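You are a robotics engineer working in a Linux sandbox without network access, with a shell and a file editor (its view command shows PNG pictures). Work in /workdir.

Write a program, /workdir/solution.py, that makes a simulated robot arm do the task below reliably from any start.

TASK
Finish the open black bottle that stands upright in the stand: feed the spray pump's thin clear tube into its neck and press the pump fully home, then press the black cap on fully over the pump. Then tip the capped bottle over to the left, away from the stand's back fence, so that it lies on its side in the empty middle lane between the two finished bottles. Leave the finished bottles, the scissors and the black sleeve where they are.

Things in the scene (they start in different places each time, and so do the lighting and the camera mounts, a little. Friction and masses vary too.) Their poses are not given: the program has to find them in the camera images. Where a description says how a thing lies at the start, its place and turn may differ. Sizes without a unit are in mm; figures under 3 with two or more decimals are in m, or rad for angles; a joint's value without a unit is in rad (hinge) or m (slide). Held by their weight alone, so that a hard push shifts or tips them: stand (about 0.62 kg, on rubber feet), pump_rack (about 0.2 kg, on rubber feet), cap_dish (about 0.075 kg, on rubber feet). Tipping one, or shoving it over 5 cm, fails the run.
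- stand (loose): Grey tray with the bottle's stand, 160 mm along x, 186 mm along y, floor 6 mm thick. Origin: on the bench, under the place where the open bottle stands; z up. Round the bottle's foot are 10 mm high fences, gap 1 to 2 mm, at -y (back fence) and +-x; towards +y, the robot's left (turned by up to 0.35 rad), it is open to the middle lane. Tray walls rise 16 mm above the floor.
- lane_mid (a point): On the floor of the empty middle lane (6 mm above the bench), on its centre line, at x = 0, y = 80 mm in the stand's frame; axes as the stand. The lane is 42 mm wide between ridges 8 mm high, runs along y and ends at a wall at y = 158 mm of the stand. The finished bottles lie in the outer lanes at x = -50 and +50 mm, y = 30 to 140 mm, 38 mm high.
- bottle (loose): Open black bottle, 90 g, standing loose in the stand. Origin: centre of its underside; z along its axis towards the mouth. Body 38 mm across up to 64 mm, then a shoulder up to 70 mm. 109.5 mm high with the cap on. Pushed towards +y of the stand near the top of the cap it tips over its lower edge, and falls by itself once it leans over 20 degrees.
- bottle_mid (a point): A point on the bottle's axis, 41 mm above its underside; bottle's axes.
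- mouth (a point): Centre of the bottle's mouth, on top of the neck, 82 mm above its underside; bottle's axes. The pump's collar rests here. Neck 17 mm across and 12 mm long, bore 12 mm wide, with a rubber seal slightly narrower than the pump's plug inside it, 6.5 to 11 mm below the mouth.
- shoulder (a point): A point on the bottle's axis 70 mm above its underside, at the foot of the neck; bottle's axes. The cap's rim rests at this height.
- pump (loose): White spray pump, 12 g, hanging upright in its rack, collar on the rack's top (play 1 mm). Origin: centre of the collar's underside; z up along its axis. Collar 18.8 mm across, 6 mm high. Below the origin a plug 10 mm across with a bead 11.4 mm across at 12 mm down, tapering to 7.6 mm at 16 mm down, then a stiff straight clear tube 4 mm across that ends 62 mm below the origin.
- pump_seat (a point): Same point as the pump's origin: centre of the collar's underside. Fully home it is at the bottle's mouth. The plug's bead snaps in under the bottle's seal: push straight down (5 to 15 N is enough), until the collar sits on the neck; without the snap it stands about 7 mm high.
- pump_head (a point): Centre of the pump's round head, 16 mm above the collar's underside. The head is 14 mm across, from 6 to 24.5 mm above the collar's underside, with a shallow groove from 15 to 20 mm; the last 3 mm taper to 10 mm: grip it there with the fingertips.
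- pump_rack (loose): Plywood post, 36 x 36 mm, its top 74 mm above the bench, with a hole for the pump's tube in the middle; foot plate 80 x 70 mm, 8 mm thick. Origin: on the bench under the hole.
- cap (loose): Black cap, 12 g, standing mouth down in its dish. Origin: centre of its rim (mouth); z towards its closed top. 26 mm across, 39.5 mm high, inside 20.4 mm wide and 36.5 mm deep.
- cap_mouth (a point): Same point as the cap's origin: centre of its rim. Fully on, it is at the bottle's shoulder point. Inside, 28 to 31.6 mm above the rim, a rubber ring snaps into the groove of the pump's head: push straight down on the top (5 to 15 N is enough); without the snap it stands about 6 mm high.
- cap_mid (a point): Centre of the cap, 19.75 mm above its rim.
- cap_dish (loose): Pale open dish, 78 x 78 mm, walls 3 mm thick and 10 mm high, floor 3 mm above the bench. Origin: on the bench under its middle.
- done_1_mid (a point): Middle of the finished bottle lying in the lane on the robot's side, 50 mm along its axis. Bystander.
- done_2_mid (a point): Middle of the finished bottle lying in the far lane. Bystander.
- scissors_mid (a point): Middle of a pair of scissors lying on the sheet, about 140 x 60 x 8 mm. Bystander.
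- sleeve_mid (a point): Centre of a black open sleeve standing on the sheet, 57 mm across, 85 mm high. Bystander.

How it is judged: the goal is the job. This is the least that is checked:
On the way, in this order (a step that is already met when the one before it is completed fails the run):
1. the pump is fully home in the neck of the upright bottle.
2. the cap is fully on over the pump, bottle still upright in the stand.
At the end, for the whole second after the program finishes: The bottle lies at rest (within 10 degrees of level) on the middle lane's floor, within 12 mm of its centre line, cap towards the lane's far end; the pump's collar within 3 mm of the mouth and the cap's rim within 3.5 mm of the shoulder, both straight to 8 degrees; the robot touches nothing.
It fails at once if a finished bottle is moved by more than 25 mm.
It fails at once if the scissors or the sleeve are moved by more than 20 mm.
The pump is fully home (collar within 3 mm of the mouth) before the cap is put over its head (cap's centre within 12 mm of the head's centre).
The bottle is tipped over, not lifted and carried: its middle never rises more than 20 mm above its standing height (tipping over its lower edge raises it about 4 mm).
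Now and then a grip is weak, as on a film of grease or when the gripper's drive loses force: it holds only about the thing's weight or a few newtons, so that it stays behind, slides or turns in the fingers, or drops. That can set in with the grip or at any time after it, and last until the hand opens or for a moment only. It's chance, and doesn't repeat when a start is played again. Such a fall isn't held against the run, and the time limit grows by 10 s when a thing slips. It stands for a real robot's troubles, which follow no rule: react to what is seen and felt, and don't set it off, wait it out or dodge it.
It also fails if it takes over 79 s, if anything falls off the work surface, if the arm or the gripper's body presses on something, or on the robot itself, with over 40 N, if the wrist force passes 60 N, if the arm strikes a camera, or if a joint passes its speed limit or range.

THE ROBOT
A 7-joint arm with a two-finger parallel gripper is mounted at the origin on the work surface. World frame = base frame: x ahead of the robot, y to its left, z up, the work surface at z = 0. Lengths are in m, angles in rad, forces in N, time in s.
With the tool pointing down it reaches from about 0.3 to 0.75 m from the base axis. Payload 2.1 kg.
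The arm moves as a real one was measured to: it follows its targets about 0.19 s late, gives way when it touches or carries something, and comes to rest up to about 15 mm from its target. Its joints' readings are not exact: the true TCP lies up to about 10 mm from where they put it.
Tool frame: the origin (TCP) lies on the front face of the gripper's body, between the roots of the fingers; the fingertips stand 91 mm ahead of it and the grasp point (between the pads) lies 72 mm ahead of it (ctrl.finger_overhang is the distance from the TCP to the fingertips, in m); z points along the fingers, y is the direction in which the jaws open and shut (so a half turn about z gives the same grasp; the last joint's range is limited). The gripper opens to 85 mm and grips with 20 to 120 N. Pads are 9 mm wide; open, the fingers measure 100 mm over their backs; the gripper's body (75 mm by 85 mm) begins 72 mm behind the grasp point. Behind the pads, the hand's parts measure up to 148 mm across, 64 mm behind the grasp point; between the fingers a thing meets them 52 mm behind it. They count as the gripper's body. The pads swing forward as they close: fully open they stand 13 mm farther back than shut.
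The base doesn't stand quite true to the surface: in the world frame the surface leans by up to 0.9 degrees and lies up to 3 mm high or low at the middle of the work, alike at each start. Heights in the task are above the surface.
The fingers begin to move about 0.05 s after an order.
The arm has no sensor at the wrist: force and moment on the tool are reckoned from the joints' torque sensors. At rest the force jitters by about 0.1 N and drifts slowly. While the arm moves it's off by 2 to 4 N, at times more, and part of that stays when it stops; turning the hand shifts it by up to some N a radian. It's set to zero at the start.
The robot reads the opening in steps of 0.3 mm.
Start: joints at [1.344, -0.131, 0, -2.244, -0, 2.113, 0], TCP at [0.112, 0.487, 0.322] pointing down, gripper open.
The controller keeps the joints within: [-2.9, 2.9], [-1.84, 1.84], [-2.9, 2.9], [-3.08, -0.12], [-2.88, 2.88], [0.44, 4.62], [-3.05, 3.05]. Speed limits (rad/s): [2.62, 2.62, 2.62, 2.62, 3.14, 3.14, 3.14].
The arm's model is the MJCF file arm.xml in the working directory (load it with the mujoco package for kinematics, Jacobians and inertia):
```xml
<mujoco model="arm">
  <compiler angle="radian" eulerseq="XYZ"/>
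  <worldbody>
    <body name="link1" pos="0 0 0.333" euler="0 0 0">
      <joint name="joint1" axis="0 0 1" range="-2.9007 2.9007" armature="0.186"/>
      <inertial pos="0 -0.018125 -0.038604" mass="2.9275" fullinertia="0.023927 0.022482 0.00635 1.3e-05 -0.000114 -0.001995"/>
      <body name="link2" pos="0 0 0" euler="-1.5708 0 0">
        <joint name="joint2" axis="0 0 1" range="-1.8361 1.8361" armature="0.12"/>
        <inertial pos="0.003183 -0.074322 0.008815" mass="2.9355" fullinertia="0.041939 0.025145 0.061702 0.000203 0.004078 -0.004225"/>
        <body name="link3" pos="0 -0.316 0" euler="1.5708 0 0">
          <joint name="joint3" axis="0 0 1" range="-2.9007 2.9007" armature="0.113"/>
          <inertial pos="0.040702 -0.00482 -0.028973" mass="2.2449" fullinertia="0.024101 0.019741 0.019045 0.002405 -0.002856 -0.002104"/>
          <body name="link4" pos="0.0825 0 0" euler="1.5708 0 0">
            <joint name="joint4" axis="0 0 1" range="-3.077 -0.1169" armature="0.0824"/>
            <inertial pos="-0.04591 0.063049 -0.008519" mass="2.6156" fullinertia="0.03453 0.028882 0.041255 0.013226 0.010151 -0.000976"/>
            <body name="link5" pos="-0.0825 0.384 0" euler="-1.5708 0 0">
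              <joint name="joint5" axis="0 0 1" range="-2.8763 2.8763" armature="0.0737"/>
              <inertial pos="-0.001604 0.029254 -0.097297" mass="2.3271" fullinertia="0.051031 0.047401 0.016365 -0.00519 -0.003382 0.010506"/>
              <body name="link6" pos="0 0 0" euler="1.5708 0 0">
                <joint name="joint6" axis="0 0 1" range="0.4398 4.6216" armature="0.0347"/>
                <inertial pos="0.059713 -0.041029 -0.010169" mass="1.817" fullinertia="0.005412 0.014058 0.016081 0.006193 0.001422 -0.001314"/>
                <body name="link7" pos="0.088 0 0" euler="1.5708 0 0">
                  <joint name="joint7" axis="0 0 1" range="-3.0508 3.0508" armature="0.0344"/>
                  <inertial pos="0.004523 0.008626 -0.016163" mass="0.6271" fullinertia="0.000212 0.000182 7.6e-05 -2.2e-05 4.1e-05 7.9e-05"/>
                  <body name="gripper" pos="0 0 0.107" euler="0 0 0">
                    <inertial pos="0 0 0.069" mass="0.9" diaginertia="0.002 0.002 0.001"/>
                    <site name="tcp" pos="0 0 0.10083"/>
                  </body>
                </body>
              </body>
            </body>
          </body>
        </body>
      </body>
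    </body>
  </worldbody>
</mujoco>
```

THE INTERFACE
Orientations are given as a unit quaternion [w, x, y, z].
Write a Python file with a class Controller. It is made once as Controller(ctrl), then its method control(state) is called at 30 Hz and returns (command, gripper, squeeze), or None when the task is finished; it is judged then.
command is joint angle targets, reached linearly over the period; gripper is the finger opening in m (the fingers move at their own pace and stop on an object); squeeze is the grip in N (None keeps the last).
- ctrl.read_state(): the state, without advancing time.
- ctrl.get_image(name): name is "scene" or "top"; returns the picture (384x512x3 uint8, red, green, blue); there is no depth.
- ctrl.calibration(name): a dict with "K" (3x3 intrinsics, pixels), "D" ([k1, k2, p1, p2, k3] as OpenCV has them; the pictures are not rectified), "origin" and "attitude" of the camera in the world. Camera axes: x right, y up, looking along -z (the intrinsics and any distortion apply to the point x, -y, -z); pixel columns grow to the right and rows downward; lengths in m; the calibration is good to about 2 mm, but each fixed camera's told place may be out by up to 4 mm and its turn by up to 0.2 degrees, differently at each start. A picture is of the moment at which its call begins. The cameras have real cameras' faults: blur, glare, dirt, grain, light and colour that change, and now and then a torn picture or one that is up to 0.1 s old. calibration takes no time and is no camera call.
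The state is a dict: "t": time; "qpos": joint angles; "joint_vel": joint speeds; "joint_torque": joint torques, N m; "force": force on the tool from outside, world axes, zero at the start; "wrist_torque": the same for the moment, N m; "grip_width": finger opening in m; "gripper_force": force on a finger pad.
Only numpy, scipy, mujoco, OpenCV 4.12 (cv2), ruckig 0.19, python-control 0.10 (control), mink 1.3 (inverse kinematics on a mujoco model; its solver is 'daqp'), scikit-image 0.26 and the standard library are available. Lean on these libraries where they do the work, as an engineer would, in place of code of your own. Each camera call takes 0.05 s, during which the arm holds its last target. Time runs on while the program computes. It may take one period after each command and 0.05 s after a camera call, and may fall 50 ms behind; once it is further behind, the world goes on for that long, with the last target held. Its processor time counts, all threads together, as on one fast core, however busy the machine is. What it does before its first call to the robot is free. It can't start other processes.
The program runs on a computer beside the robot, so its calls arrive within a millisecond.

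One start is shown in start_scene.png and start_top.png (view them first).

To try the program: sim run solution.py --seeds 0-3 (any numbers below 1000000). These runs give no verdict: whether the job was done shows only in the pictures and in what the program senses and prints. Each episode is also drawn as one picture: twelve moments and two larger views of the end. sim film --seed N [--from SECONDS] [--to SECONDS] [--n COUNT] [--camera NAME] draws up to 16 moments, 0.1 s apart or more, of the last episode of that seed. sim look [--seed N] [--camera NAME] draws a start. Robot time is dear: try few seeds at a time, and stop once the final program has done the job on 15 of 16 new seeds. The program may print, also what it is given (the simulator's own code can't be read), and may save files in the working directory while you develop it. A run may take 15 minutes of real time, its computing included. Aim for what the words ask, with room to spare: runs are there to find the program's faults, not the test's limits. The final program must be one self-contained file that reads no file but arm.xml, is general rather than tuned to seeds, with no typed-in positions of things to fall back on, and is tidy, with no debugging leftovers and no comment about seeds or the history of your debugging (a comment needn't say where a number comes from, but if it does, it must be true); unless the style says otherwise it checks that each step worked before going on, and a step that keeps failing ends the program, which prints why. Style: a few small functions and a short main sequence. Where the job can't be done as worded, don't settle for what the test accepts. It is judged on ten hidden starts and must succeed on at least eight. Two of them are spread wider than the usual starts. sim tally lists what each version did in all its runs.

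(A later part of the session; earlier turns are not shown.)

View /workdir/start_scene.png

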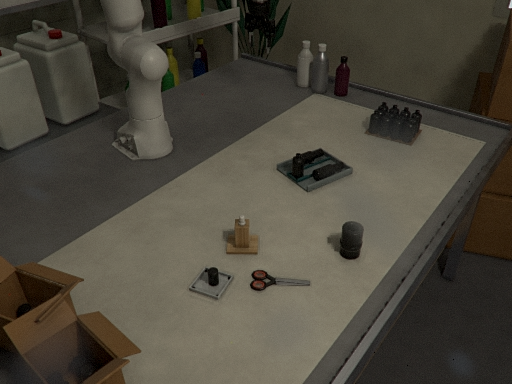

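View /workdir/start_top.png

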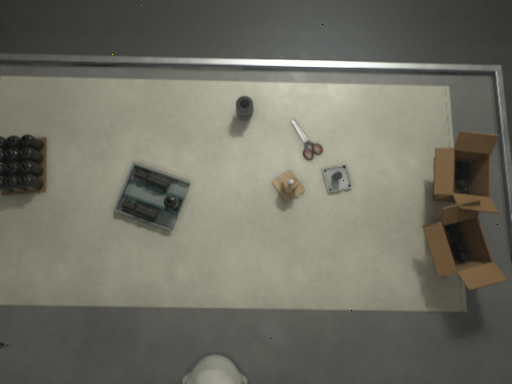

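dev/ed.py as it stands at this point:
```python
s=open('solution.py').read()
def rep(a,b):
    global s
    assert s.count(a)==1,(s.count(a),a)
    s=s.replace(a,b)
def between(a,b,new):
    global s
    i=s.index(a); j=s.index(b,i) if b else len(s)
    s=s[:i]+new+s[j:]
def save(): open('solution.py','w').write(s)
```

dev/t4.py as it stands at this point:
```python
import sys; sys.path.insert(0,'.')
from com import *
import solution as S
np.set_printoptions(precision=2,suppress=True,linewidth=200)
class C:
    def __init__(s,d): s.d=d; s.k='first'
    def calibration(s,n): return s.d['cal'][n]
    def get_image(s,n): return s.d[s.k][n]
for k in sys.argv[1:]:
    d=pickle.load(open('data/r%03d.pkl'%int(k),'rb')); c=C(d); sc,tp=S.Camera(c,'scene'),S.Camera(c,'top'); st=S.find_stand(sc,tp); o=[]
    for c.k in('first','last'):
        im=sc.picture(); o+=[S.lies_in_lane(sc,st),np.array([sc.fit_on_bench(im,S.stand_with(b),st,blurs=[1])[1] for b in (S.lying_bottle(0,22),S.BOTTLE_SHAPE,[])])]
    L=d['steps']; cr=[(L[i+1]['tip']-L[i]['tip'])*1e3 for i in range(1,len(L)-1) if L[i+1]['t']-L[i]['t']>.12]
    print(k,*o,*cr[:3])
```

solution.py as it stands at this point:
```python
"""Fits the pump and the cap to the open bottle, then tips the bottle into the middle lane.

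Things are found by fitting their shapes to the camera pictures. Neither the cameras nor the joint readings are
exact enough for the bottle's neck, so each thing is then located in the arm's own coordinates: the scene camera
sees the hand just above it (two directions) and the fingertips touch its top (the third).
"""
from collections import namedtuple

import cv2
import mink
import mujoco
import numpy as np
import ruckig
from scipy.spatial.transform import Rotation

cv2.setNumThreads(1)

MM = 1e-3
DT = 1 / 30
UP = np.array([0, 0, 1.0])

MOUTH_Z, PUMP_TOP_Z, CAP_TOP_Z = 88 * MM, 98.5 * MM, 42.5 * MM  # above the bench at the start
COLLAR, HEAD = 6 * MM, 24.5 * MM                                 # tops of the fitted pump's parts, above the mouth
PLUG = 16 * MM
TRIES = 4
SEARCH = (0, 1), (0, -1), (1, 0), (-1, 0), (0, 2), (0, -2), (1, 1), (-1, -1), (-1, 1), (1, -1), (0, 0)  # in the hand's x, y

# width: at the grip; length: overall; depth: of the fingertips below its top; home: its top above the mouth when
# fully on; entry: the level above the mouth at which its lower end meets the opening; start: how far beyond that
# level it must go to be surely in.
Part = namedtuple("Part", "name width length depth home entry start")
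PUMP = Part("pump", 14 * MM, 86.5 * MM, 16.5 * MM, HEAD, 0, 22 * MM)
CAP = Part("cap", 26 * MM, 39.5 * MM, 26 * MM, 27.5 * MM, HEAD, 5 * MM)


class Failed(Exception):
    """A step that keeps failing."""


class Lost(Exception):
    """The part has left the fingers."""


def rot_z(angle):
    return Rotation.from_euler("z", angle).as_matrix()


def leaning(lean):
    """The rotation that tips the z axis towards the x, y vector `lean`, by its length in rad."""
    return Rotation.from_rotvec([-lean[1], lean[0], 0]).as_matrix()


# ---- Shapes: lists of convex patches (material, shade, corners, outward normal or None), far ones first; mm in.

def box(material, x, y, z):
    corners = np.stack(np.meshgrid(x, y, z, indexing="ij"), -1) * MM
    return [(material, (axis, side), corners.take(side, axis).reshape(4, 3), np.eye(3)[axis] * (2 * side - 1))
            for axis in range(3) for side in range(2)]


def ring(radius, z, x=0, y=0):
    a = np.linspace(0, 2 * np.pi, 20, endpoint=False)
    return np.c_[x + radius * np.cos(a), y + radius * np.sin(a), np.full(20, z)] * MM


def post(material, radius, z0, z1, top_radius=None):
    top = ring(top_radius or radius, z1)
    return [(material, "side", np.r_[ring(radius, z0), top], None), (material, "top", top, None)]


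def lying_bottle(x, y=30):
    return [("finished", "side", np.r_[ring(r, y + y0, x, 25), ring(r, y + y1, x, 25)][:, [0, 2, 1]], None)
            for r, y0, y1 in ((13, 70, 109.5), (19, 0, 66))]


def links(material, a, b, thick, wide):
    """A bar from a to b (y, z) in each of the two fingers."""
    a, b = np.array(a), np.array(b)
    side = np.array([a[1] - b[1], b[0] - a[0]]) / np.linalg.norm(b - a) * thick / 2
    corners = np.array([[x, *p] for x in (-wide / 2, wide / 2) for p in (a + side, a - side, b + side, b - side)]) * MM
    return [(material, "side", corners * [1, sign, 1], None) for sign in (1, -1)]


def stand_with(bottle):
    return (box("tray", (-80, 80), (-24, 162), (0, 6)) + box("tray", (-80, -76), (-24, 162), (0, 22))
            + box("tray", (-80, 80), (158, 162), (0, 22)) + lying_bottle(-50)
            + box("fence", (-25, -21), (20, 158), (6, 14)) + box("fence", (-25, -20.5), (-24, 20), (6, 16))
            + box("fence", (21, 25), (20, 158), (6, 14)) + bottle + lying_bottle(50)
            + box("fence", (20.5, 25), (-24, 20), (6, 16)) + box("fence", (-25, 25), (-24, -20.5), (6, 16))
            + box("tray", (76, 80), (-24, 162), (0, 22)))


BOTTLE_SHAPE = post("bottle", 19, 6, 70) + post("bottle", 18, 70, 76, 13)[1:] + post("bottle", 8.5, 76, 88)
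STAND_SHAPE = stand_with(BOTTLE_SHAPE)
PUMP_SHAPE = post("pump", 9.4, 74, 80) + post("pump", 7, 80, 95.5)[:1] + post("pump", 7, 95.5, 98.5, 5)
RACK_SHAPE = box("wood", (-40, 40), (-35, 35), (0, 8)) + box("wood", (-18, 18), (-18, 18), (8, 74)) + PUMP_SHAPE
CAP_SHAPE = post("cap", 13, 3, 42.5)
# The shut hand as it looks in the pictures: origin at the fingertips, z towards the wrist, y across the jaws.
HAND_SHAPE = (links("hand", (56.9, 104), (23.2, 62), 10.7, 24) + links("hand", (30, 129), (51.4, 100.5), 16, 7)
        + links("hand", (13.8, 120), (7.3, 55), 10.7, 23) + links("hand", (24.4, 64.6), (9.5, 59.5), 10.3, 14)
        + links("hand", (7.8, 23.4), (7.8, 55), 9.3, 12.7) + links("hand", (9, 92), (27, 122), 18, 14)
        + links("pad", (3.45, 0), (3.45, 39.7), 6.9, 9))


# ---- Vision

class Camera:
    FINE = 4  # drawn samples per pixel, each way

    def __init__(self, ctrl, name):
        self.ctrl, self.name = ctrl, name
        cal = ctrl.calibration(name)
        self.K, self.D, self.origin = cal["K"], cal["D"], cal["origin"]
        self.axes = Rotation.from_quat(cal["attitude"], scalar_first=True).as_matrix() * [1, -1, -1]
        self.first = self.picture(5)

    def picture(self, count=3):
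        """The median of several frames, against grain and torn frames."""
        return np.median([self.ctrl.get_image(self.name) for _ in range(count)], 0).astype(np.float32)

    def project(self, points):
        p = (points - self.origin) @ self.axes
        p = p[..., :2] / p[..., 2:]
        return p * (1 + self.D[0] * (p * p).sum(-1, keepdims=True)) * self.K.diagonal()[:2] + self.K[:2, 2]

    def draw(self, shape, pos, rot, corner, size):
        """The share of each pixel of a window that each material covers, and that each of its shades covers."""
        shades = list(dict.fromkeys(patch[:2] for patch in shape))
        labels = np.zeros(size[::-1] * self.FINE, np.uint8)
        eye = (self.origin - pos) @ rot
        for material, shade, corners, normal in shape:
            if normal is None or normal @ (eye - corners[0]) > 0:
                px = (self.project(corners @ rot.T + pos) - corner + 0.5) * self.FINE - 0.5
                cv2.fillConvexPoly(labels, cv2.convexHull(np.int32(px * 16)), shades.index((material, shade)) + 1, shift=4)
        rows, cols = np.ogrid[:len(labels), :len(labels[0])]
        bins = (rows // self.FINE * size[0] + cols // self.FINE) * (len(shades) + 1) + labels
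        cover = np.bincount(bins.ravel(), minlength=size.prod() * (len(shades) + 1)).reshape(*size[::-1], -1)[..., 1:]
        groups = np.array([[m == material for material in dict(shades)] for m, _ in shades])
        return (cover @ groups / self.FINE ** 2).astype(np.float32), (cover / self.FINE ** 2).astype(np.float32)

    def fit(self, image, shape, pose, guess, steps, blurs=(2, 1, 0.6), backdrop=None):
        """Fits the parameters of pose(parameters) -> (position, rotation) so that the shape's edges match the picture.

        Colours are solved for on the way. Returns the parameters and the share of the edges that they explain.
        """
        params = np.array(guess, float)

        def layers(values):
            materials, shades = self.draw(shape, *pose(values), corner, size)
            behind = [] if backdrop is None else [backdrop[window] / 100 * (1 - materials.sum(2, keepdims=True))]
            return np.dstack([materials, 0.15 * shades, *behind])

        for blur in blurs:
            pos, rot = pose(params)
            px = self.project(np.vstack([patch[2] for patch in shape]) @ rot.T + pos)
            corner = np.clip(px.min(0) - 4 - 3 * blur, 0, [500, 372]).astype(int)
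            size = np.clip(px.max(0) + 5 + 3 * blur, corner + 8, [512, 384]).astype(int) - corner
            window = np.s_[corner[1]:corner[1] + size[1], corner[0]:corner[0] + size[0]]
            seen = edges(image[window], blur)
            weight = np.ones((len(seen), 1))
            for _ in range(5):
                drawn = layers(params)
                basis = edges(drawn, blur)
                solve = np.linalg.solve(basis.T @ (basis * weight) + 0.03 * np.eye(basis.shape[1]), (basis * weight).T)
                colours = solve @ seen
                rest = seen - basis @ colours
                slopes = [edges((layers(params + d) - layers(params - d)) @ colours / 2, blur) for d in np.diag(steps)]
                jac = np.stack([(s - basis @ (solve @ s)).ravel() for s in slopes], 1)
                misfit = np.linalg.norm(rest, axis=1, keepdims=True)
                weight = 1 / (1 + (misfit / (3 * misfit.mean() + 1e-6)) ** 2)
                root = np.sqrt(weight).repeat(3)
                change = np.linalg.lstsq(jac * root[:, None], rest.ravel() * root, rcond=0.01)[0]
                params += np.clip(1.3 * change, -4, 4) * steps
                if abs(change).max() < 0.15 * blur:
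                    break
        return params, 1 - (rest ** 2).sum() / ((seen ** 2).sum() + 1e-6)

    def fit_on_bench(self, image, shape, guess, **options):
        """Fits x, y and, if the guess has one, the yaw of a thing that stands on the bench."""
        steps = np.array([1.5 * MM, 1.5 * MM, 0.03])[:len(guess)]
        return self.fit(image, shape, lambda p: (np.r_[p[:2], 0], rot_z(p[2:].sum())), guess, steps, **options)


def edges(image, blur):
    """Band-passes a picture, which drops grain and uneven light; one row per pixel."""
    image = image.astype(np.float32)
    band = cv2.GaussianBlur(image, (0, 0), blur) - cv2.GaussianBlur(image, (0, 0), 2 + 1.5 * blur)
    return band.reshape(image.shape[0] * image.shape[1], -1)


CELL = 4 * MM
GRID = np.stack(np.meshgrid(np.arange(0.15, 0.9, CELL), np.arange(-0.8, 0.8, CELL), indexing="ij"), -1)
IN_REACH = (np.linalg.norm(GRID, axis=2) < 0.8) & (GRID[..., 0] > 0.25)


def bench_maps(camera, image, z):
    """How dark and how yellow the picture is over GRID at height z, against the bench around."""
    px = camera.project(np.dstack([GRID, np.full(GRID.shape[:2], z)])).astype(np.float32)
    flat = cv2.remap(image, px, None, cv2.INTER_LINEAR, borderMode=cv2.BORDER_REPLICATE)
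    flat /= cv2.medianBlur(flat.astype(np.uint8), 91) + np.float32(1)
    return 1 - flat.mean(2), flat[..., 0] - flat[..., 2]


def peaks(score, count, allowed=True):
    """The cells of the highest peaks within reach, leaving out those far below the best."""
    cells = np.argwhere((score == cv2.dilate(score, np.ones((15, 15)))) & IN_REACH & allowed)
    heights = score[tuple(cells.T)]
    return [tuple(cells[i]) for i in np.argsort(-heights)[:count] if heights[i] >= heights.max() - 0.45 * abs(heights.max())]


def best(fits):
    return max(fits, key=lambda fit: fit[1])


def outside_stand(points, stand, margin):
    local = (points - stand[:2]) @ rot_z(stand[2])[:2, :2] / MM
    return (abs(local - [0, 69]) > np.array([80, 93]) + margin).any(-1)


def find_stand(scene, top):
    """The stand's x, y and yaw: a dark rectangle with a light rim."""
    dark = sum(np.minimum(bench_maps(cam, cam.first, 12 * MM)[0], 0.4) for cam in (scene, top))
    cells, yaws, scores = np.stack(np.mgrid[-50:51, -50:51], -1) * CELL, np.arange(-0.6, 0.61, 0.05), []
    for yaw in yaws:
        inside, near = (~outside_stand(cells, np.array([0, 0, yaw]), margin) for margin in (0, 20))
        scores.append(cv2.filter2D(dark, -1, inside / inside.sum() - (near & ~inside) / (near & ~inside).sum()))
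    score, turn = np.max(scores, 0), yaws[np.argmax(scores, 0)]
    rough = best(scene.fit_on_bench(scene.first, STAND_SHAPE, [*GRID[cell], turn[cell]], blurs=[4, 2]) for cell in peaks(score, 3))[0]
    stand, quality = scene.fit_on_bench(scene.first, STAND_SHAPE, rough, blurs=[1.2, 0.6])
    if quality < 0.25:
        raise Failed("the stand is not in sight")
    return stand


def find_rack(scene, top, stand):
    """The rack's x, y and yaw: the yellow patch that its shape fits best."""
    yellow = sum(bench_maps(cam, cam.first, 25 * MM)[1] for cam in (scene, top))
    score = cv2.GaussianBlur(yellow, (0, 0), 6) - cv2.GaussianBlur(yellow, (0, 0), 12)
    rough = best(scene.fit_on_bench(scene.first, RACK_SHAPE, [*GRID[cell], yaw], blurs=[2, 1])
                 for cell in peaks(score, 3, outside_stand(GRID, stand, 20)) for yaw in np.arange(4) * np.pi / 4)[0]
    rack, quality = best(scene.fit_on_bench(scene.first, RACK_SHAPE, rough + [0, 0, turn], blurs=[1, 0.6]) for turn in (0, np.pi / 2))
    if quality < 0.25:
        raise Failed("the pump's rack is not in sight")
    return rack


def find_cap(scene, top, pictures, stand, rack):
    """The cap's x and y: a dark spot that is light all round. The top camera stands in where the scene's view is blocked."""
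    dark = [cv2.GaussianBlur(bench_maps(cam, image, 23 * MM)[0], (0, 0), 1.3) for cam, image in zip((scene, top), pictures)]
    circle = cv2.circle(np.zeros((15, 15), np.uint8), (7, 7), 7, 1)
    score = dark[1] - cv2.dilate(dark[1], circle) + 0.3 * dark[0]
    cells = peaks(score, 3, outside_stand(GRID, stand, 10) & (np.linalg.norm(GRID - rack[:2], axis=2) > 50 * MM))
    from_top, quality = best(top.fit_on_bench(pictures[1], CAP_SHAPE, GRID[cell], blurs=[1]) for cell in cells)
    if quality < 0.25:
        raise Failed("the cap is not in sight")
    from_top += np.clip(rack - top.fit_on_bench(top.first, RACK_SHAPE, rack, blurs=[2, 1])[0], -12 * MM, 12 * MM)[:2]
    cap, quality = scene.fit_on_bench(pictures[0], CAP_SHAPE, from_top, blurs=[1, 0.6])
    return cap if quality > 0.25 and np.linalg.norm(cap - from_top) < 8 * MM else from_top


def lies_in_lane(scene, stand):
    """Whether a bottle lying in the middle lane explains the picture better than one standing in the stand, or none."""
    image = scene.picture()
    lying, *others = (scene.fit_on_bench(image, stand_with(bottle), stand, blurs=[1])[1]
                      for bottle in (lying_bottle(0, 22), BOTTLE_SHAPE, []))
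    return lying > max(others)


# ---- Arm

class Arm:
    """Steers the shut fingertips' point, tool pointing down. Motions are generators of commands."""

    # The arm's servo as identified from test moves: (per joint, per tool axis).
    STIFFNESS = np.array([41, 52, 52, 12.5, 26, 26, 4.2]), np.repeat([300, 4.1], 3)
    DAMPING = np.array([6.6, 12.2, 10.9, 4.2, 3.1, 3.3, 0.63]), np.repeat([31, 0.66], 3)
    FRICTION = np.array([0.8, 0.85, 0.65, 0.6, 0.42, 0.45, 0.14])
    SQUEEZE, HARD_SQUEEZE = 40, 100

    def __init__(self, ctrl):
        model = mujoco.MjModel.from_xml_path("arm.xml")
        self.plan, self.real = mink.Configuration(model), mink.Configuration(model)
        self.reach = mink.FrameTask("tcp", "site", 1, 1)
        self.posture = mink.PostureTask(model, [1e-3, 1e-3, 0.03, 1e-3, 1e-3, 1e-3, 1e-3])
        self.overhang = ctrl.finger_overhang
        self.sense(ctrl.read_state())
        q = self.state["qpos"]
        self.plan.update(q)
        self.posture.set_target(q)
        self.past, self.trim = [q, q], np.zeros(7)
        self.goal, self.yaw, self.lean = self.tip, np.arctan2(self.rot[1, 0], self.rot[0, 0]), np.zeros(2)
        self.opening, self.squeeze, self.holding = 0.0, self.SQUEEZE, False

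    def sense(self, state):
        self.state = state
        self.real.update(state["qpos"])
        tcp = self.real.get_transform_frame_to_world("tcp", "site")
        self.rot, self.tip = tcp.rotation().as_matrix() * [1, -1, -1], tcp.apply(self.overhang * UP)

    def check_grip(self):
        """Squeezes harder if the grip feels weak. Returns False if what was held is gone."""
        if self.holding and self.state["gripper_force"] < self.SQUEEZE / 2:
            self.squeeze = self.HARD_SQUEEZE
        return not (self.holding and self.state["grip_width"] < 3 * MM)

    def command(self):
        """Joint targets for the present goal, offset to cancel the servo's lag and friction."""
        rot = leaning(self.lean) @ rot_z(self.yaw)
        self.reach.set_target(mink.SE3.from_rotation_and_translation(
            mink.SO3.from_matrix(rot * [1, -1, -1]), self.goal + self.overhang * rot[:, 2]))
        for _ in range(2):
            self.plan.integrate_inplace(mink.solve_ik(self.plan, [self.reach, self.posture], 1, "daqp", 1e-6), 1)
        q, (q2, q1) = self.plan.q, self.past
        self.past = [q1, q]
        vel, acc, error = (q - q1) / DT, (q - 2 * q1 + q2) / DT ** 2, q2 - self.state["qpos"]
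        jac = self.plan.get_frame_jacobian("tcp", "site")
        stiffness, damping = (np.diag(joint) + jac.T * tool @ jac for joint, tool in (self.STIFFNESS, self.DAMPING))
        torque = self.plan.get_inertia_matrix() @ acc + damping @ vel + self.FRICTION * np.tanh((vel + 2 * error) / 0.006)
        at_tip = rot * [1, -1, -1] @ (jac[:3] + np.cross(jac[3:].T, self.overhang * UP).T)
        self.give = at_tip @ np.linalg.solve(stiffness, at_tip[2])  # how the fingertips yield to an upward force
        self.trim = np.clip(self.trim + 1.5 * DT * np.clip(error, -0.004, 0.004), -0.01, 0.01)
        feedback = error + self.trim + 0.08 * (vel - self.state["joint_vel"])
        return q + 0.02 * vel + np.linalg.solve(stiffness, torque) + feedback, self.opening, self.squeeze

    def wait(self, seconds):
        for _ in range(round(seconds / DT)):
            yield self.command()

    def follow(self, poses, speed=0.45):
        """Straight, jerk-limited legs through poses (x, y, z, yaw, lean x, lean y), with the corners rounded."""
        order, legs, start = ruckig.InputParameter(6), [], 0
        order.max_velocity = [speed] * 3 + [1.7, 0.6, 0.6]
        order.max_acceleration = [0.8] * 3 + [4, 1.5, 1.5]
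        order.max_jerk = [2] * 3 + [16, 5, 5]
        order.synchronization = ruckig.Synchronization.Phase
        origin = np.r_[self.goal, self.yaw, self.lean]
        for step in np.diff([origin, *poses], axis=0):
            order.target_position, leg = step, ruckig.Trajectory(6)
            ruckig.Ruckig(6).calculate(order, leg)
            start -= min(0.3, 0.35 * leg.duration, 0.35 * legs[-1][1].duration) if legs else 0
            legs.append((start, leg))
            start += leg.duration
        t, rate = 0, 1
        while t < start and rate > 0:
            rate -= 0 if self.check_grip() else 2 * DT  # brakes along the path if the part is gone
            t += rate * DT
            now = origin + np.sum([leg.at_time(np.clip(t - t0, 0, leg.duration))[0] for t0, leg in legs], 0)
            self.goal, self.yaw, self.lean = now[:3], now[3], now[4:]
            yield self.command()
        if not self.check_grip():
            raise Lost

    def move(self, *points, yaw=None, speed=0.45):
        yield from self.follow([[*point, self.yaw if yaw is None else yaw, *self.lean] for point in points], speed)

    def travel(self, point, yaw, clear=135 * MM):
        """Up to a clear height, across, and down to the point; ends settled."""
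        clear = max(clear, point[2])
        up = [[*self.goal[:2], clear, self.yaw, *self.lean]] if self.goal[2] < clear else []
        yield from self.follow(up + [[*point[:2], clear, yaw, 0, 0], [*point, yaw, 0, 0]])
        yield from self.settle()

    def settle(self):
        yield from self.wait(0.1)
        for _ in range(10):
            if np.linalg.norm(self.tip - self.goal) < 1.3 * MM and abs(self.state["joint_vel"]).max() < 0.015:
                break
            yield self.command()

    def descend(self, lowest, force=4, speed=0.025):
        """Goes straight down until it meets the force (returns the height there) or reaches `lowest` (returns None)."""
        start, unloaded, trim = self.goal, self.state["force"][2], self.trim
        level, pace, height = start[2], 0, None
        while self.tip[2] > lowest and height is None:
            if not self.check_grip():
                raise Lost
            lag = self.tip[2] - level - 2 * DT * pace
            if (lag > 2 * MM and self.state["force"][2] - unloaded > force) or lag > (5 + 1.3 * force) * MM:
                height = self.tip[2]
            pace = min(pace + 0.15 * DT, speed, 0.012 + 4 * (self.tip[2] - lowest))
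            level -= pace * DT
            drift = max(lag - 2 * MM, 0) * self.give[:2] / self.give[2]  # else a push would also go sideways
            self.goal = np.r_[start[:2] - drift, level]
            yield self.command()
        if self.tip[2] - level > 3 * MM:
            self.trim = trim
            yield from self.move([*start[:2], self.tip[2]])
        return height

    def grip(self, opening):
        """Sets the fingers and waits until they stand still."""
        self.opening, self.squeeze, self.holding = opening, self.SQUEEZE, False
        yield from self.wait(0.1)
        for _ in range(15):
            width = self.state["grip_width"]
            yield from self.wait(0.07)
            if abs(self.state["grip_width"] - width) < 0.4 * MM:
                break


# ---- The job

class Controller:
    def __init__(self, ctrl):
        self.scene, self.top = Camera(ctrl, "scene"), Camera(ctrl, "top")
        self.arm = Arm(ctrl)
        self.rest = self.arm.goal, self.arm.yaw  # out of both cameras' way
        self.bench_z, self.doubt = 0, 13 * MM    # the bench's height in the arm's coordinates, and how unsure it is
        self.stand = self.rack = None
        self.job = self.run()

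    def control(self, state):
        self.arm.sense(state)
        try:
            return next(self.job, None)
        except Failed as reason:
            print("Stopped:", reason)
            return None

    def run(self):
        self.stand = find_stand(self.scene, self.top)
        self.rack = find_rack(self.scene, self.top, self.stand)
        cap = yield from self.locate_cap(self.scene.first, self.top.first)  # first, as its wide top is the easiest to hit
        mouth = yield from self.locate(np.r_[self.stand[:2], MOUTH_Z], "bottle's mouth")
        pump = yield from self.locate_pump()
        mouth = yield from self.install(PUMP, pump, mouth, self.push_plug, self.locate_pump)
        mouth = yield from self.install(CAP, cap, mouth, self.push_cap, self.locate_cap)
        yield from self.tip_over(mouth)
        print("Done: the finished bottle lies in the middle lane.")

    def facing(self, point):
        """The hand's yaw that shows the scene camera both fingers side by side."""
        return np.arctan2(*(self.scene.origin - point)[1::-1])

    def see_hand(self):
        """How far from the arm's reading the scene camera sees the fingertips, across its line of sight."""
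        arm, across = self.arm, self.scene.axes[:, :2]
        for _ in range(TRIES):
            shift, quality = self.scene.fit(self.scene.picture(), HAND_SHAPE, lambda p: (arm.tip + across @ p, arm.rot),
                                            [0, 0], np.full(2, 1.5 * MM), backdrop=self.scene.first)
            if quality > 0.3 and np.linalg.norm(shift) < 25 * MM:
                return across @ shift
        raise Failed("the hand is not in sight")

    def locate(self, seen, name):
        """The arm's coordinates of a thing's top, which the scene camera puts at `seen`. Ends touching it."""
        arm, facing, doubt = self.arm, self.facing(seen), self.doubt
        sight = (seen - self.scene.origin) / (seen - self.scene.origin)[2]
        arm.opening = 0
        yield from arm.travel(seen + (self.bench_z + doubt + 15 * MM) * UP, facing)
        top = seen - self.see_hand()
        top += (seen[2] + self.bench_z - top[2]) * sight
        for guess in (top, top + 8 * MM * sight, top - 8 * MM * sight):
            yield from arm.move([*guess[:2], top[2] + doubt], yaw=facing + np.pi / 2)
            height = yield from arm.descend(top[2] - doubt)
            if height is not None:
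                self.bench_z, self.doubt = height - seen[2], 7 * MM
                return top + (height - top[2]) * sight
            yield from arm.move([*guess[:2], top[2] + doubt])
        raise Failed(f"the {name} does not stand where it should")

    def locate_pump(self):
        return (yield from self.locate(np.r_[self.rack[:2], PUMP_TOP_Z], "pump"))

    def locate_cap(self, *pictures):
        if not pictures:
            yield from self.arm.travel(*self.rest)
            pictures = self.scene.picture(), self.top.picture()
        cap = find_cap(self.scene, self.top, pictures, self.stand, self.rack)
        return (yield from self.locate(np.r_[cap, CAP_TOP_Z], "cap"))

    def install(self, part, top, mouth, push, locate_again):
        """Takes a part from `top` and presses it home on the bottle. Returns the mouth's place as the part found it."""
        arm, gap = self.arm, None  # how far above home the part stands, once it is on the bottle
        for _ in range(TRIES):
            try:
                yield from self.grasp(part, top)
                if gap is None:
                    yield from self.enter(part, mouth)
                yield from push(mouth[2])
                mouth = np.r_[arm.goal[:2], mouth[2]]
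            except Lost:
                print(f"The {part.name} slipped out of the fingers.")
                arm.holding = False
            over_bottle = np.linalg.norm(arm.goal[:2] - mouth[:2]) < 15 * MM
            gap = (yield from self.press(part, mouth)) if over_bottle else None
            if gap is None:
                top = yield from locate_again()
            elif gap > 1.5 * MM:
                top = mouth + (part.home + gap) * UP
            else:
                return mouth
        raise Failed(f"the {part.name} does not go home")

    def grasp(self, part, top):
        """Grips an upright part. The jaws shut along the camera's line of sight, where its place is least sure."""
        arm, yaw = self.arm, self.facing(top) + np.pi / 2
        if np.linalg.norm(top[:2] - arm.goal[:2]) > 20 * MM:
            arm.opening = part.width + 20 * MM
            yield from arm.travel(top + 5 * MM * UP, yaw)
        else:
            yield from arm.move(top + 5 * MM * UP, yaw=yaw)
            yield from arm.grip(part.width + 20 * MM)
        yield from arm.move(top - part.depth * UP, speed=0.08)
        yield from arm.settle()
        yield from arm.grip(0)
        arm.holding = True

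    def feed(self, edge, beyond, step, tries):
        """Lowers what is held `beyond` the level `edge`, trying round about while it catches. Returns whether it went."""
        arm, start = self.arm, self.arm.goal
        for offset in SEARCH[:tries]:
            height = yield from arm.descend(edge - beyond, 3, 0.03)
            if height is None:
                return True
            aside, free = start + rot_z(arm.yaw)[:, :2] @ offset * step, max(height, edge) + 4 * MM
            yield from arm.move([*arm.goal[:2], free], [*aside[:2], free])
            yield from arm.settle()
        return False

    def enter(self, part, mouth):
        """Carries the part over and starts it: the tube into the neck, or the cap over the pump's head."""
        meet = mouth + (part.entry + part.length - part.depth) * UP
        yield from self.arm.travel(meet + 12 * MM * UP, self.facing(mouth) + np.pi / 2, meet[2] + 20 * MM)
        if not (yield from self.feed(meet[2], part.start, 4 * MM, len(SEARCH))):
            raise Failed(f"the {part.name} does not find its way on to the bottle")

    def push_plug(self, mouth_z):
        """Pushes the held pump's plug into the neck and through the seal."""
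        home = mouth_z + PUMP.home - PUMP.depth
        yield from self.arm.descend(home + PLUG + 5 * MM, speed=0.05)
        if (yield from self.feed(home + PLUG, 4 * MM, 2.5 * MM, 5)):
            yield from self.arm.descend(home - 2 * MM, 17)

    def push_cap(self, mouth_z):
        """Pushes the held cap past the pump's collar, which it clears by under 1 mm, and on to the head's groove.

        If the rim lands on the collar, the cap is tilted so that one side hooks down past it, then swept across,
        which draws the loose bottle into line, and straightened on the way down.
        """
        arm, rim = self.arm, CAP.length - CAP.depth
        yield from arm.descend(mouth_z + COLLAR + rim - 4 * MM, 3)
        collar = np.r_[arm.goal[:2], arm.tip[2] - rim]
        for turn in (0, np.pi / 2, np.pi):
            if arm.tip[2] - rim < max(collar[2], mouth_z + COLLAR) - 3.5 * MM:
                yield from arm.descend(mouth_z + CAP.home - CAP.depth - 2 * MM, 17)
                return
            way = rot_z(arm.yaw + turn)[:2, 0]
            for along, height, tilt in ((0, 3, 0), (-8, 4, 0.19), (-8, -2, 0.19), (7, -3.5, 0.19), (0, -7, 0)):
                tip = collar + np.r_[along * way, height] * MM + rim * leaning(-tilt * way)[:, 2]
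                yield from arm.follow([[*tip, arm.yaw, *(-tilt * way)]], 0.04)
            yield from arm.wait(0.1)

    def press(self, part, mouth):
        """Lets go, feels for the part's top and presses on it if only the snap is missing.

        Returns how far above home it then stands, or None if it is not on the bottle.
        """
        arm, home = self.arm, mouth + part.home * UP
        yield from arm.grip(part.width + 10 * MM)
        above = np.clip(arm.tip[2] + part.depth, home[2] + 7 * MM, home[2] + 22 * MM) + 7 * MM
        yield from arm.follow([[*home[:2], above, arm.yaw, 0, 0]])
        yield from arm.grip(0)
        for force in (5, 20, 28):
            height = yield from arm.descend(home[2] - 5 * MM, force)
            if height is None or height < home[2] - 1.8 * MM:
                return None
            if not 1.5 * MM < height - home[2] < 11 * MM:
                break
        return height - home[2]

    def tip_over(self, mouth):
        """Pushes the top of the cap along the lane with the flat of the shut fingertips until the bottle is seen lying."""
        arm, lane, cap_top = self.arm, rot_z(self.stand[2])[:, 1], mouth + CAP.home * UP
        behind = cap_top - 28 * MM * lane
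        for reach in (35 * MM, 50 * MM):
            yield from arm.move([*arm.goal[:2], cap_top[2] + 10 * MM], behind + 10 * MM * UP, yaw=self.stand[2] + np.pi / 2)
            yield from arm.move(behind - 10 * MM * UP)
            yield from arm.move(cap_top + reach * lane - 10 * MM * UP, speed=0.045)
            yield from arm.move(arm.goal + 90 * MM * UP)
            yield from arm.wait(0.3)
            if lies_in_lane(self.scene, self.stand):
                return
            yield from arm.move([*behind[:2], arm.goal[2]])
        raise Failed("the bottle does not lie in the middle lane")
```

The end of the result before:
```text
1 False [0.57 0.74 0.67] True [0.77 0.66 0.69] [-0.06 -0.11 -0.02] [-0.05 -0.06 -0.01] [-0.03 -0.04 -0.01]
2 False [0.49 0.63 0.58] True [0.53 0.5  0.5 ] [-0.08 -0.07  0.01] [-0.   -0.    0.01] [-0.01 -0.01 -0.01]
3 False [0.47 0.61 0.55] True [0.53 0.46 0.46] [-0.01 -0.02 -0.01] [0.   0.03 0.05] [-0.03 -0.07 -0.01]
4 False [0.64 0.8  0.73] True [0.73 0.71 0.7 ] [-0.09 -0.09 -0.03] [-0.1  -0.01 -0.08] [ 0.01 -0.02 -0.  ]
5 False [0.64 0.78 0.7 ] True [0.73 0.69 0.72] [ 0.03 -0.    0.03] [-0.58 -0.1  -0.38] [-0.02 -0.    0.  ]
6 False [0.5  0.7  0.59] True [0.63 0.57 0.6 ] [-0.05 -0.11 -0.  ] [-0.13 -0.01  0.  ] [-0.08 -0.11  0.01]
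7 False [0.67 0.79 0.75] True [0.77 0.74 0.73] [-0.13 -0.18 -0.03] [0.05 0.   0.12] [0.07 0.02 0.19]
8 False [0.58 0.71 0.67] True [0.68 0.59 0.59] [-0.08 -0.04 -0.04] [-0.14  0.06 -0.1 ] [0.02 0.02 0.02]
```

```bash
cd /workdir; python - <<'E'
import sys; sys.path.insert(0,'dev')
from ed import *
between("    lying, *others = (","\n\n# ---- Arm",'''    choices = [BOTTLE_SHAPE, []] + [lying_bottle(x, y) for x in (-4, 0, 4) for y in (20, 27)]
    return np.argmax([scene.fit_on_bench(image, stand_with(bottle), stand, blurs=[1])[1] for bottle in choices]) >= 2
''')
save()
E
sed -i 's/for b in (S.lying_bottle(0,22),S.BOTTLE_SHAPE,\[\])/for b in [S.BOTTLE_SHAPE,[]]+[S.lying_bottle(x,y) for x in(-4,0,4) for y in(20,27)]/; s/,\*cr\[:3\]//' dev/t4.py; python dev/t4.py 1 2 3 4 5 6 7 8
cat > dev/inject.py <<'E'

_c2=Controller.control; ST=dict(n=0,t0=None,was=False,off=None)
def control(self,st):
    r=_c2(self,st); h=self.arm.holding
    if h and not ST['was']: ST['n']+=1; ST['t0']=st['t']; ST['off']=None
    ST['was']=h
    if r and h and ST['n'] in DROP and st['t']-ST['t0']>DROP[ST['n']]:
        if ST['off'] is None: ST['off']=st['t']; print('INJECT',now(),self.arm.tip*1e3)
        if st['t']-ST['off']<.2: return r[0],.035,r[2]
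    return r
Controller.control=control
E
inj(){ (cat solution.py dev/wrap.py; echo "DROP=$2"; cat dev/inject.py) > dev/run$1.py; sim run dev/run$1.py --seeds $1 | sed 's/| tip//' | grep -v 'feed\|locate_'; }
inj 10 '{1:0.35,3:2.0}'; inj 11 '{1:4.6,2:4.4}'
```

```text
1 False [0.74 0.67 0.58 0.57 0.57 0.57 0.56 0.56] True [0.66 0.69 0.75 0.75 0.76 0.76 0.77 0.77]
2 False [0.63 0.58 0.5  0.49 0.49 0.49 0.49 0.48] True [0.5  0.5  0.5  0.51 0.53 0.54 0.54 0.55]
3 False [0.61 0.55 0.49 0.48 0.48 0.47 0.47 0.46] True [0.46 0.46 0.51 0.52 0.53 0.53 0.53 0.53]
4 False [0.8  0.73 0.66 0.65 0.64 0.64 0.63 0.62] True [0.71 0.7  0.75 0.74 0.73 0.72 0.7  0.69]
5 False [0.78 0.7  0.66 0.66 0.64 0.64 0.62 0.62] True [0.69 0.72 0.72 0.72 0.73 0.72 0.73 0.72]
6 False [0.7  0.59 0.53 0.52 0.5  0.49 0.47 0.47] True [0.57 0.6  0.62 0.61 0.63 0.62 0.63 0.62]
7 False [0.79 0.75 0.68 0.68 0.67 0.67 0.67 0.66] True [0.74 0.73 0.77 0.77 0.77 0.76 0.76 0.75]
8 False [0.71 0.67 0.59 0.59 0.58 0.58 0.56 0.56] True [0.59 0.59 0.65 0.66 0.67 0.68 0.68 0.68]
seed 10: ran (66.18 s, 1.89 s of it while the program computed)
  peaks (forces smoothed over 0.04 s; joint_speed as a share of its limit): {'wrist_N': 33.57, 'joint_speed': 0.66}
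  printed:
      5.3   fit 14 [ 2.6 -3.1] 0.65
      8.1 descend 29.5 -> 48.5  [ 508.7 -141.3   48.9] w 0.0
      8.1 locate [ 507.1 -136.1   42.5] cap -> [ 513.5 -147.5   48.5]  [ 508.7 -141.3   48.9] w 0.0
      [51000. 50000. 46000.]
      [52000. 51000. 45000.]
      ...
      [73000. 53000. 33000.]
      [73000. 52000. 33000.]
      [71000. 52000. 33000.]]
    
     [[53000. 51000. 46000.]
      [53000. 51000. 47000.]
      [50000. 49000. 44000.]
      ...
      [73000. 53000. 33000.]
      [74000. 53000. 33000.]
      [75000. 54000. 35000.]]
    
     [[51000. 50000. 44000.]
      [52000. 50000. 46000.]
      [53000. 52000. 47000.]
      ...
      [73000. 52000. 33000.]
      [74000. 53000. 34000.]
      [73000. 53000. 33000.]]
    
     ...
    
     [[41000. 38000. 35000.]
      [36000. 34000. 31000.]
      [42000. 39000. 36000.]
      ...
      [29000. 27000. 26000.]
      [27000. 23000. 21000.]
      [25000. 21000. 20000.]]
    
     [[38000. 36000. 33000.]
      [37000. 35000. 32000.]
      [38000. 36000. 33000.]
      ...
      [28000. 27000. 25000.]
      [25000. 22000. 21000.]
      [28000. 25000. 23000.]]
    
     [[39000. 35000. 33000.]
      [36000. 34000. 32000.]
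      [39000. 36000. 33000.]
      ...
      [28000. 26000. 23000.]
      [29000. 28000. 26000.]
      [29000. 25000. 25000.]]] [[[ 59000.  56000.  59000.]
      [ 60000.  58000.  61000.]
      [ 58000.  58000.  63000.]
      ...
      [ 54000.  53000.  55000.]
      [ 53000.  54000.  58000.]
      [ 53000.  52000.  55000.]]
    
     [[ 59000.  57000.  59000.]
      [ 58000.  57000.  63000.]
      [ 61000.  59000.  62000.]
      ...
      [ 57000.  54000.  57000.]
      [ 56000.  55000.  56000.]
      [ 56000.  54000.  56000.]]
    
     [[ 57000.  56000.  59000.]
      [ 58000.  56000.  61000.]
      [ 59000.  59000.  60000.]
      ...
      [ 54000.  53000.  58000.]
      [ 56000.  57000.  58000.]
      [ 54000.  53000.  56000.]]
    
     ...
    
     [[130000. 129000. 131000.]
      [131000. 129000. 132000.]
      [127000. 128000. 131000.]
      ...
      [ 96000.  97000. 101000.]
      [ 98000.  97000. 100000.]
      [ 97000.  98000. 101000.]]
    
     [[130000. 127000. 131000.]
      [130000. 129000. 133000.]
      [129000. 128000. 131000.]
      ...
      [ 98000.  98000. 101000.]
      [ 99000.  97000. 101000.]
      [ 97000. 100000. 102000.]]
    
     [[126000. 126000. 132000.]
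      [129000. 127000. 131000.]
      [128000. 128000. 130000.]
      ...
      [ 96000.  96000. 100000.]
      [ 98000.  98000. 101000.]
      [ 97000.  98000. 102000.]]] -> [ 513.5 -147.5   48.5]  [ 508.7 -141.3   48.9] w 0.0
     11.1   fit 14 [ 0.2 -2.1] 0.59
     13.9 descend 87.0 -> 93.7  [532.   51.3  93.9] w -0.0
     13.9 locate [524.2  62.4  88. ] bottle's mouth -> [531.3  51.7  93.7]  [532.   51.3  93.9] w -0.0
     16.8   fit 14 [ 6.2 -3. ] 0.66
     19.5 descend 97.2 -> 105.3  [ 469.2 -334.8  105.6] w 0.0
     19.5 locate [ 464.9 -323.3   98.5] pump -> [ 470.  -335.8  105.3]  [ 469.2 -334.8  105.6] w 0.0
     21.5 grasp pump [ 470.  -335.8  105.3] -> None  [ 470.1 -335.9   88.5] w 11.0
    INJECT  21.9 [ 470.2 -336.    98.2]
    The pump slipped out of the fingers.
     25.0   fit 14 [ 6.3 -3. ] 0.65
     27.8 descend 98.3 -> 105.3  [ 470.5 -335.6  105.6] w 0.0
     27.8 locate [ 464.9 -323.3   98.5] pump -> [ 469.9 -335.8  105.3]  [ 470.5 -335.6  105.6] w 0.0
     29.8 grasp pump [ 469.9 -335.8  105.3] -> None  [ 470.3 -335.7   88.5] w 11.0
     34.2 descend 141.7 3 30.0 -> None  [531.1  50.9 141.5] w 11.0
     34.2 enter pump [531.3  51.7  93.7] -> None  [531.1  50.9 141.5] w 11.0
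     34.8 descend 122.7 -> None  [531.5  51.1 122.6] w 11.0
     35.2 descend 113.7 3 30.0 -> None  [531.3  51.4 113.6] w 11.0
     36.8 descend 99.7 17 -> 100.4  [530.2  52.6 101.5] w 11.0
     36.8 push_plug 93.7 -> None  [530.2  52.6 101.5] w 11.0
     39.3 descend 113.2 5 -> 118.4  [531.5  52.1 118.4] w 0.0
     39.3 press pump [531.3  51.7  93.7] -> 0.2  [531.5  52.1 118.4] w 0.0
     39.3 install pump [ 470.  -335.8  105.3] [531.3  51.7  93.7]   -> [531.3  51.7  93.7]  [531.5  52.1 118.4] w 0.0
     43.3 grasp cap [ 513.5 -147.5   48.5] -> None  [ 514.2 -147.7   22.6] w 23.9
    INJECT  45.4 [528.6  24.  152.1]
    The cap slipped out of the fingers.
     49.1 descend 116.2 5 -> 130.2  [531.3  51.6 130.8] w 0.0
     50.4 descend 116.2 20 -> 128.7  [530.9  51.3 130.2] w 0.0
     52.2 descend 116.2 28 -> 127.8  [531.5  51.2 129.8] w -0.0
     52.2 press cap [531.3  51.7  93.7] -> 6.7  [531.5  51.2 129.8] w -0.0
     54.7 grasp cap [531.3  51.7 127.8] -> None  [531.4  51.8 100.6] w 24.2
     54.7 descend 109.2 3 -> None  [531.4  51.8 100.6] w 24.2
     56.2 descend 93.2 17 -> 93.8  [529.6  52.7  94.3] w 24.2
     56.2 push_cap 93.7 -> None  [529.6  52.7  94.3] w 24.2
     59.0 descend 116.2 5 -> 121.4  [531.3  52.  121.5] w -0.0
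     59.0 press cap [531.3  51.7  93.7] -> 0.3  [531.3  52.  121.5] w -0.0
     59.0 install cap [ 513.5 -147.5   48.5] [531.3  51.7  93.7]   -> [531.3  51.7  93.7]  [531.3  52.  121.5] w -0.0
     64.4   fit 63 [ 525.6   61.4 -254.1] 0.58
     64.4   fit 58 [ 525.2   61.6 -259.3] 0.59
     64.4   fit 60 [ 525.    62.2 -258.5] 0.69
     64.4   fit 60 [ 524.9   62.1 -258.7] 0.67
     64.4   fit 60 [ 524.7   62.4 -257.5] 0.70
     64.4   fit 60 [ 524.7   62.4 -257.2] 0.68
     64.4   fit 60 [ 524.9   62.3 -255.8] 0.68
     64.4   fit 60 [ 524.7   62.4 -256.3] 0.67
     64.4 tip_over [531.3  51.7  93.7] -> None  [540.4  85.3 200.5] w 0.0
    Done: the finished bottle lies in the middle lane.
    log 9  64.4
seed 10 drawn, picture: /workdir/pics/film_26_10.png
1 run
seed 11: ran (68.08 s, 1.99 s of it while the program computed)
  peaks (forces smoothed over 0.04 s; joint_speed as a share of its limit): {'wrist_N': 22.69, 'joint_speed': 0.61}
  printed:
      5.5   fit 14 [-4.8 -2.4] 0.59
      8.2 descend 29.5 -> 48.1  [ 580.9 -158.5   48.3] w 0.0
      8.2 locate [ 574.6 -157.9   42.5] cap -> [ 585.  -163.2   48.1]  [ 580.9 -158.5   48.3] w 0.0
      [73000. 65000. 54000.]
      [74000. 65000. 55000.]
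      ...
      [73000. 64000. 52000.]
      [73000. 64000. 52000.]
      [73000. 63000. 51000.]]
    
     [[73000. 64000. 54000.]
      [70000. 63000. 53000.]
      [73000. 64000. 54000.]
      ...
      [74000. 64000. 53000.]
      [74000. 64000. 52000.]
      [73000. 64000. 52000.]]
    
     [[66000. 58000. 50000.]
      [69000. 61000. 53000.]
      [74000. 65000. 58000.]
      ...
      [76000. 66000. 55000.]
      [75000. 65000. 54000.]
      [75000. 65000. 53000.]]
    
     ...
    
     [[94000. 86000. 77000.]
      [98000. 91000. 80000.]
      [98000. 90000. 79000.]
      ...
      [20000. 16000. 17000.]
      [19000. 14000. 14000.]
      [21000. 17000. 16000.]]
    
     [[98000. 91000. 80000.]
      [97000. 90000. 80000.]
      [97000. 89000. 79000.]
      ...
      [23000. 20000. 18000.]
      [21000. 18000. 17000.]
      [22000. 18000. 17000.]]
    
     [[97000. 89000. 79000.]
      [96000. 89000. 78000.]
      [96000. 87000. 78000.]
      ...
      [17000. 14000. 13000.]
      [19000. 16000. 15000.]
      [21000. 18000. 17000.]]] [[[ 89000.  89000.  88000.]
      [ 91000.  93000.  89000.]
      [ 91000.  93000.  90000.]
      ...
      [120000. 122000. 115000.]
      [121000. 122000. 116000.]
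      [119000. 123000. 116000.]]
    
     [[ 89000.  90000.  85000.]
      [ 88000.  90000.  88000.]
      [ 88000.  87000.  87000.]
      ...
      [121000. 124000. 115000.]
      [118000. 123000. 112000.]
      [119000. 120000. 114000.]]
    
     [[ 88000.  86000.  87000.]
      [ 89000.  89000.  89000.]
      [ 88000.  88000.  87000.]
      ...
      [119000. 122000. 112000.]
      [118000. 123000. 111000.]
      [118000. 119000. 111000.]]
    
     ...
    
     [[128000. 137000. 127000.]
      [130000. 138000. 128000.]
      [128000. 136000. 128000.]
      ...
      [152000. 159000. 151000.]
      [151000. 160000. 150000.]
      [147000. 155000. 146000.]]
    
     [[129000. 137000. 127000.]
      [130000. 137000. 130000.]
      [131000. 139000. 131000.]
      ...
      [152000. 162000. 153000.]
      [151000. 160000. 151000.]
      [149000. 158000. 149000.]]
    
     [[132000. 139000. 129000.]
      [130000. 136000. 130000.]
      [133000. 139000. 131000.]
      ...
      [155000. 165000. 152000.]
      [155000. 163000. 153000.]
      [154000. 161000. 151000.]]] -> [ 585.  -163.2   48.1]  [ 580.9 -158.5   48.3] w 0.0
     11.2   fit 14 [-7.4 -1.9] 0.70
     13.9 descend 86.6 -> 94.5  [444.1 -38.   94.7] w -0.0
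     13.9 locate [429.9 -33.5  88. ] bottle's mouth -> [444.6 -39.3  94.5]  [444.1 -38.   94.7] w -0.0
     16.6   fit 14 [-2.6 -2.5] 0.70
     19.4 descend 98.0 -> 105.0  [ 478.5 -280.3  105.4] w 0.0
     19.4 locate [ 467.  -273.4   98.5] pump -> [ 478.3 -280.4  105. ]  [ 478.5 -280.3  105.4] w 0.0
     21.4 grasp pump [ 478.3 -280.4  105. ] -> None  [ 478.9 -280.5   88.1] w 11.0
     25.6 descend 142.5 3 30.0 -> None  [444.4 -39.9 142.2] w 11.0
     25.6 enter pump [444.6 -39.3  94.5] -> None  [444.4 -39.9 142.2] w 11.0
    INJECT  26.0 [444.  -39.8 133.5]
     26.2 descend 123.5 -> None  [444.8 -39.9 123.5] w 34.6
    The pump slipped out of the fingers.
     30.0 descend 114.0 5 -> 120.8  [444.5 -39.5 120.3] w 0.0
     31.3 descend 114.0 20 -> 118.6  [443.4 -39.4 119.2] w 0.0
     31.3 press pump [444.6 -39.3  94.5] -> -0.3  [443.4 -39.4 119.2] w 0.0
     31.3 install pump [ 478.3 -280.4  105. ] [444.6 -39.3  94.5]   -> [444.6 -39.3  94.5]  [443.4 -39.4 119.2] w 0.0
     35.1 grasp cap [ 585.  -163.2   48.1] -> None  [ 585.5 -163.6   22.2] w 23.9
    The cap slipped out of the fingers.
     40.0   fit 2 [ 577.3 -155.8] 0.66
     40.0   fit 2 [779.8 -77.3] 0.25
     40.0   fit 2 [ 316.  -676.6] 0.33
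     40.0   fit 17 [ 469.1 -273.4   50.2] 0.37
     40.0   fit 2 [ 576.8 -159.4] 0.53
     43.5   fit 14 [-5.  -2.5] 0.57
     46.3 descend 42.0 -> 48.0  [ 588.9 -165.6   48.2] w 0.0
     46.3 locate [ 576.8 -159.4   42.5] cap -> [ 587.5 -164.7   48. ]  [ 588.9 -165.6   48.2] w 0.0
     48.5 grasp cap [ 587.5 -164.7   48. ] -> None  [ 588.  -165.    22.2] w 23.9
     52.0 descend 127.5 3 30.0 -> None  [443.8 -39.2 127.2] w 23.9
     52.0 enter cap [444.6 -39.3  94.5] -> None  [443.8 -39.2 127.2] w 23.9
     53.3 descend 110.0 3 -> 112.4  [444.4 -39.2 112.7] w 23.9
     58.2 descend 94.0 17 -> 96.1  [443.4 -38.7  96.6] w 23.9
     58.2 push_cap 94.5 -> None  [443.4 -38.7  96.6] w 23.9
     61.0 descend 117.0 5 -> 122.2  [444.9 -39.3 122.3] w -0.0
     61.0 press cap [444.6 -39.3  94.5] -> 0.2  [444.9 -39.3 122.3] w -0.0
     61.0 install cap [ 585.  -163.2   48.1] [444.6 -39.3  94.5]   -> [444.6 -39.3  94.5]  [444.9 -39.3 122.3] w -0.0
     66.3   fit 63 [ 431.8  -35.2 -341.8] 0.59
     66.3   fit 58 [ 430.7  -34.9 -346. ] 0.64
     66.3   fit 60 [ 430.7  -34.  -345. ] 0.72
     66.3   fit 60 [ 430.4  -33.9 -346.8] 0.72
     66.3   fit 60 [ 430.5  -34.  -344.7] 0.73
     66.3   fit 60 [ 430.4  -33.9 -345.8] 0.71
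     66.3   fit 60 [ 430.5  -34.1 -342.7] 0.72
     66.3   fit 60 [ 430.6  -34.  -343.2] 0.71
     66.3 tip_over [444.6 -39.3  94.5] -> None  [456.1  -6.7 201.8] w 0.0
    Done: the finished bottle lies in the middle lane.
    log 10  66.3
seed 11 drawn, picture: /workdir/pics/film_27_11.png
1 run
```

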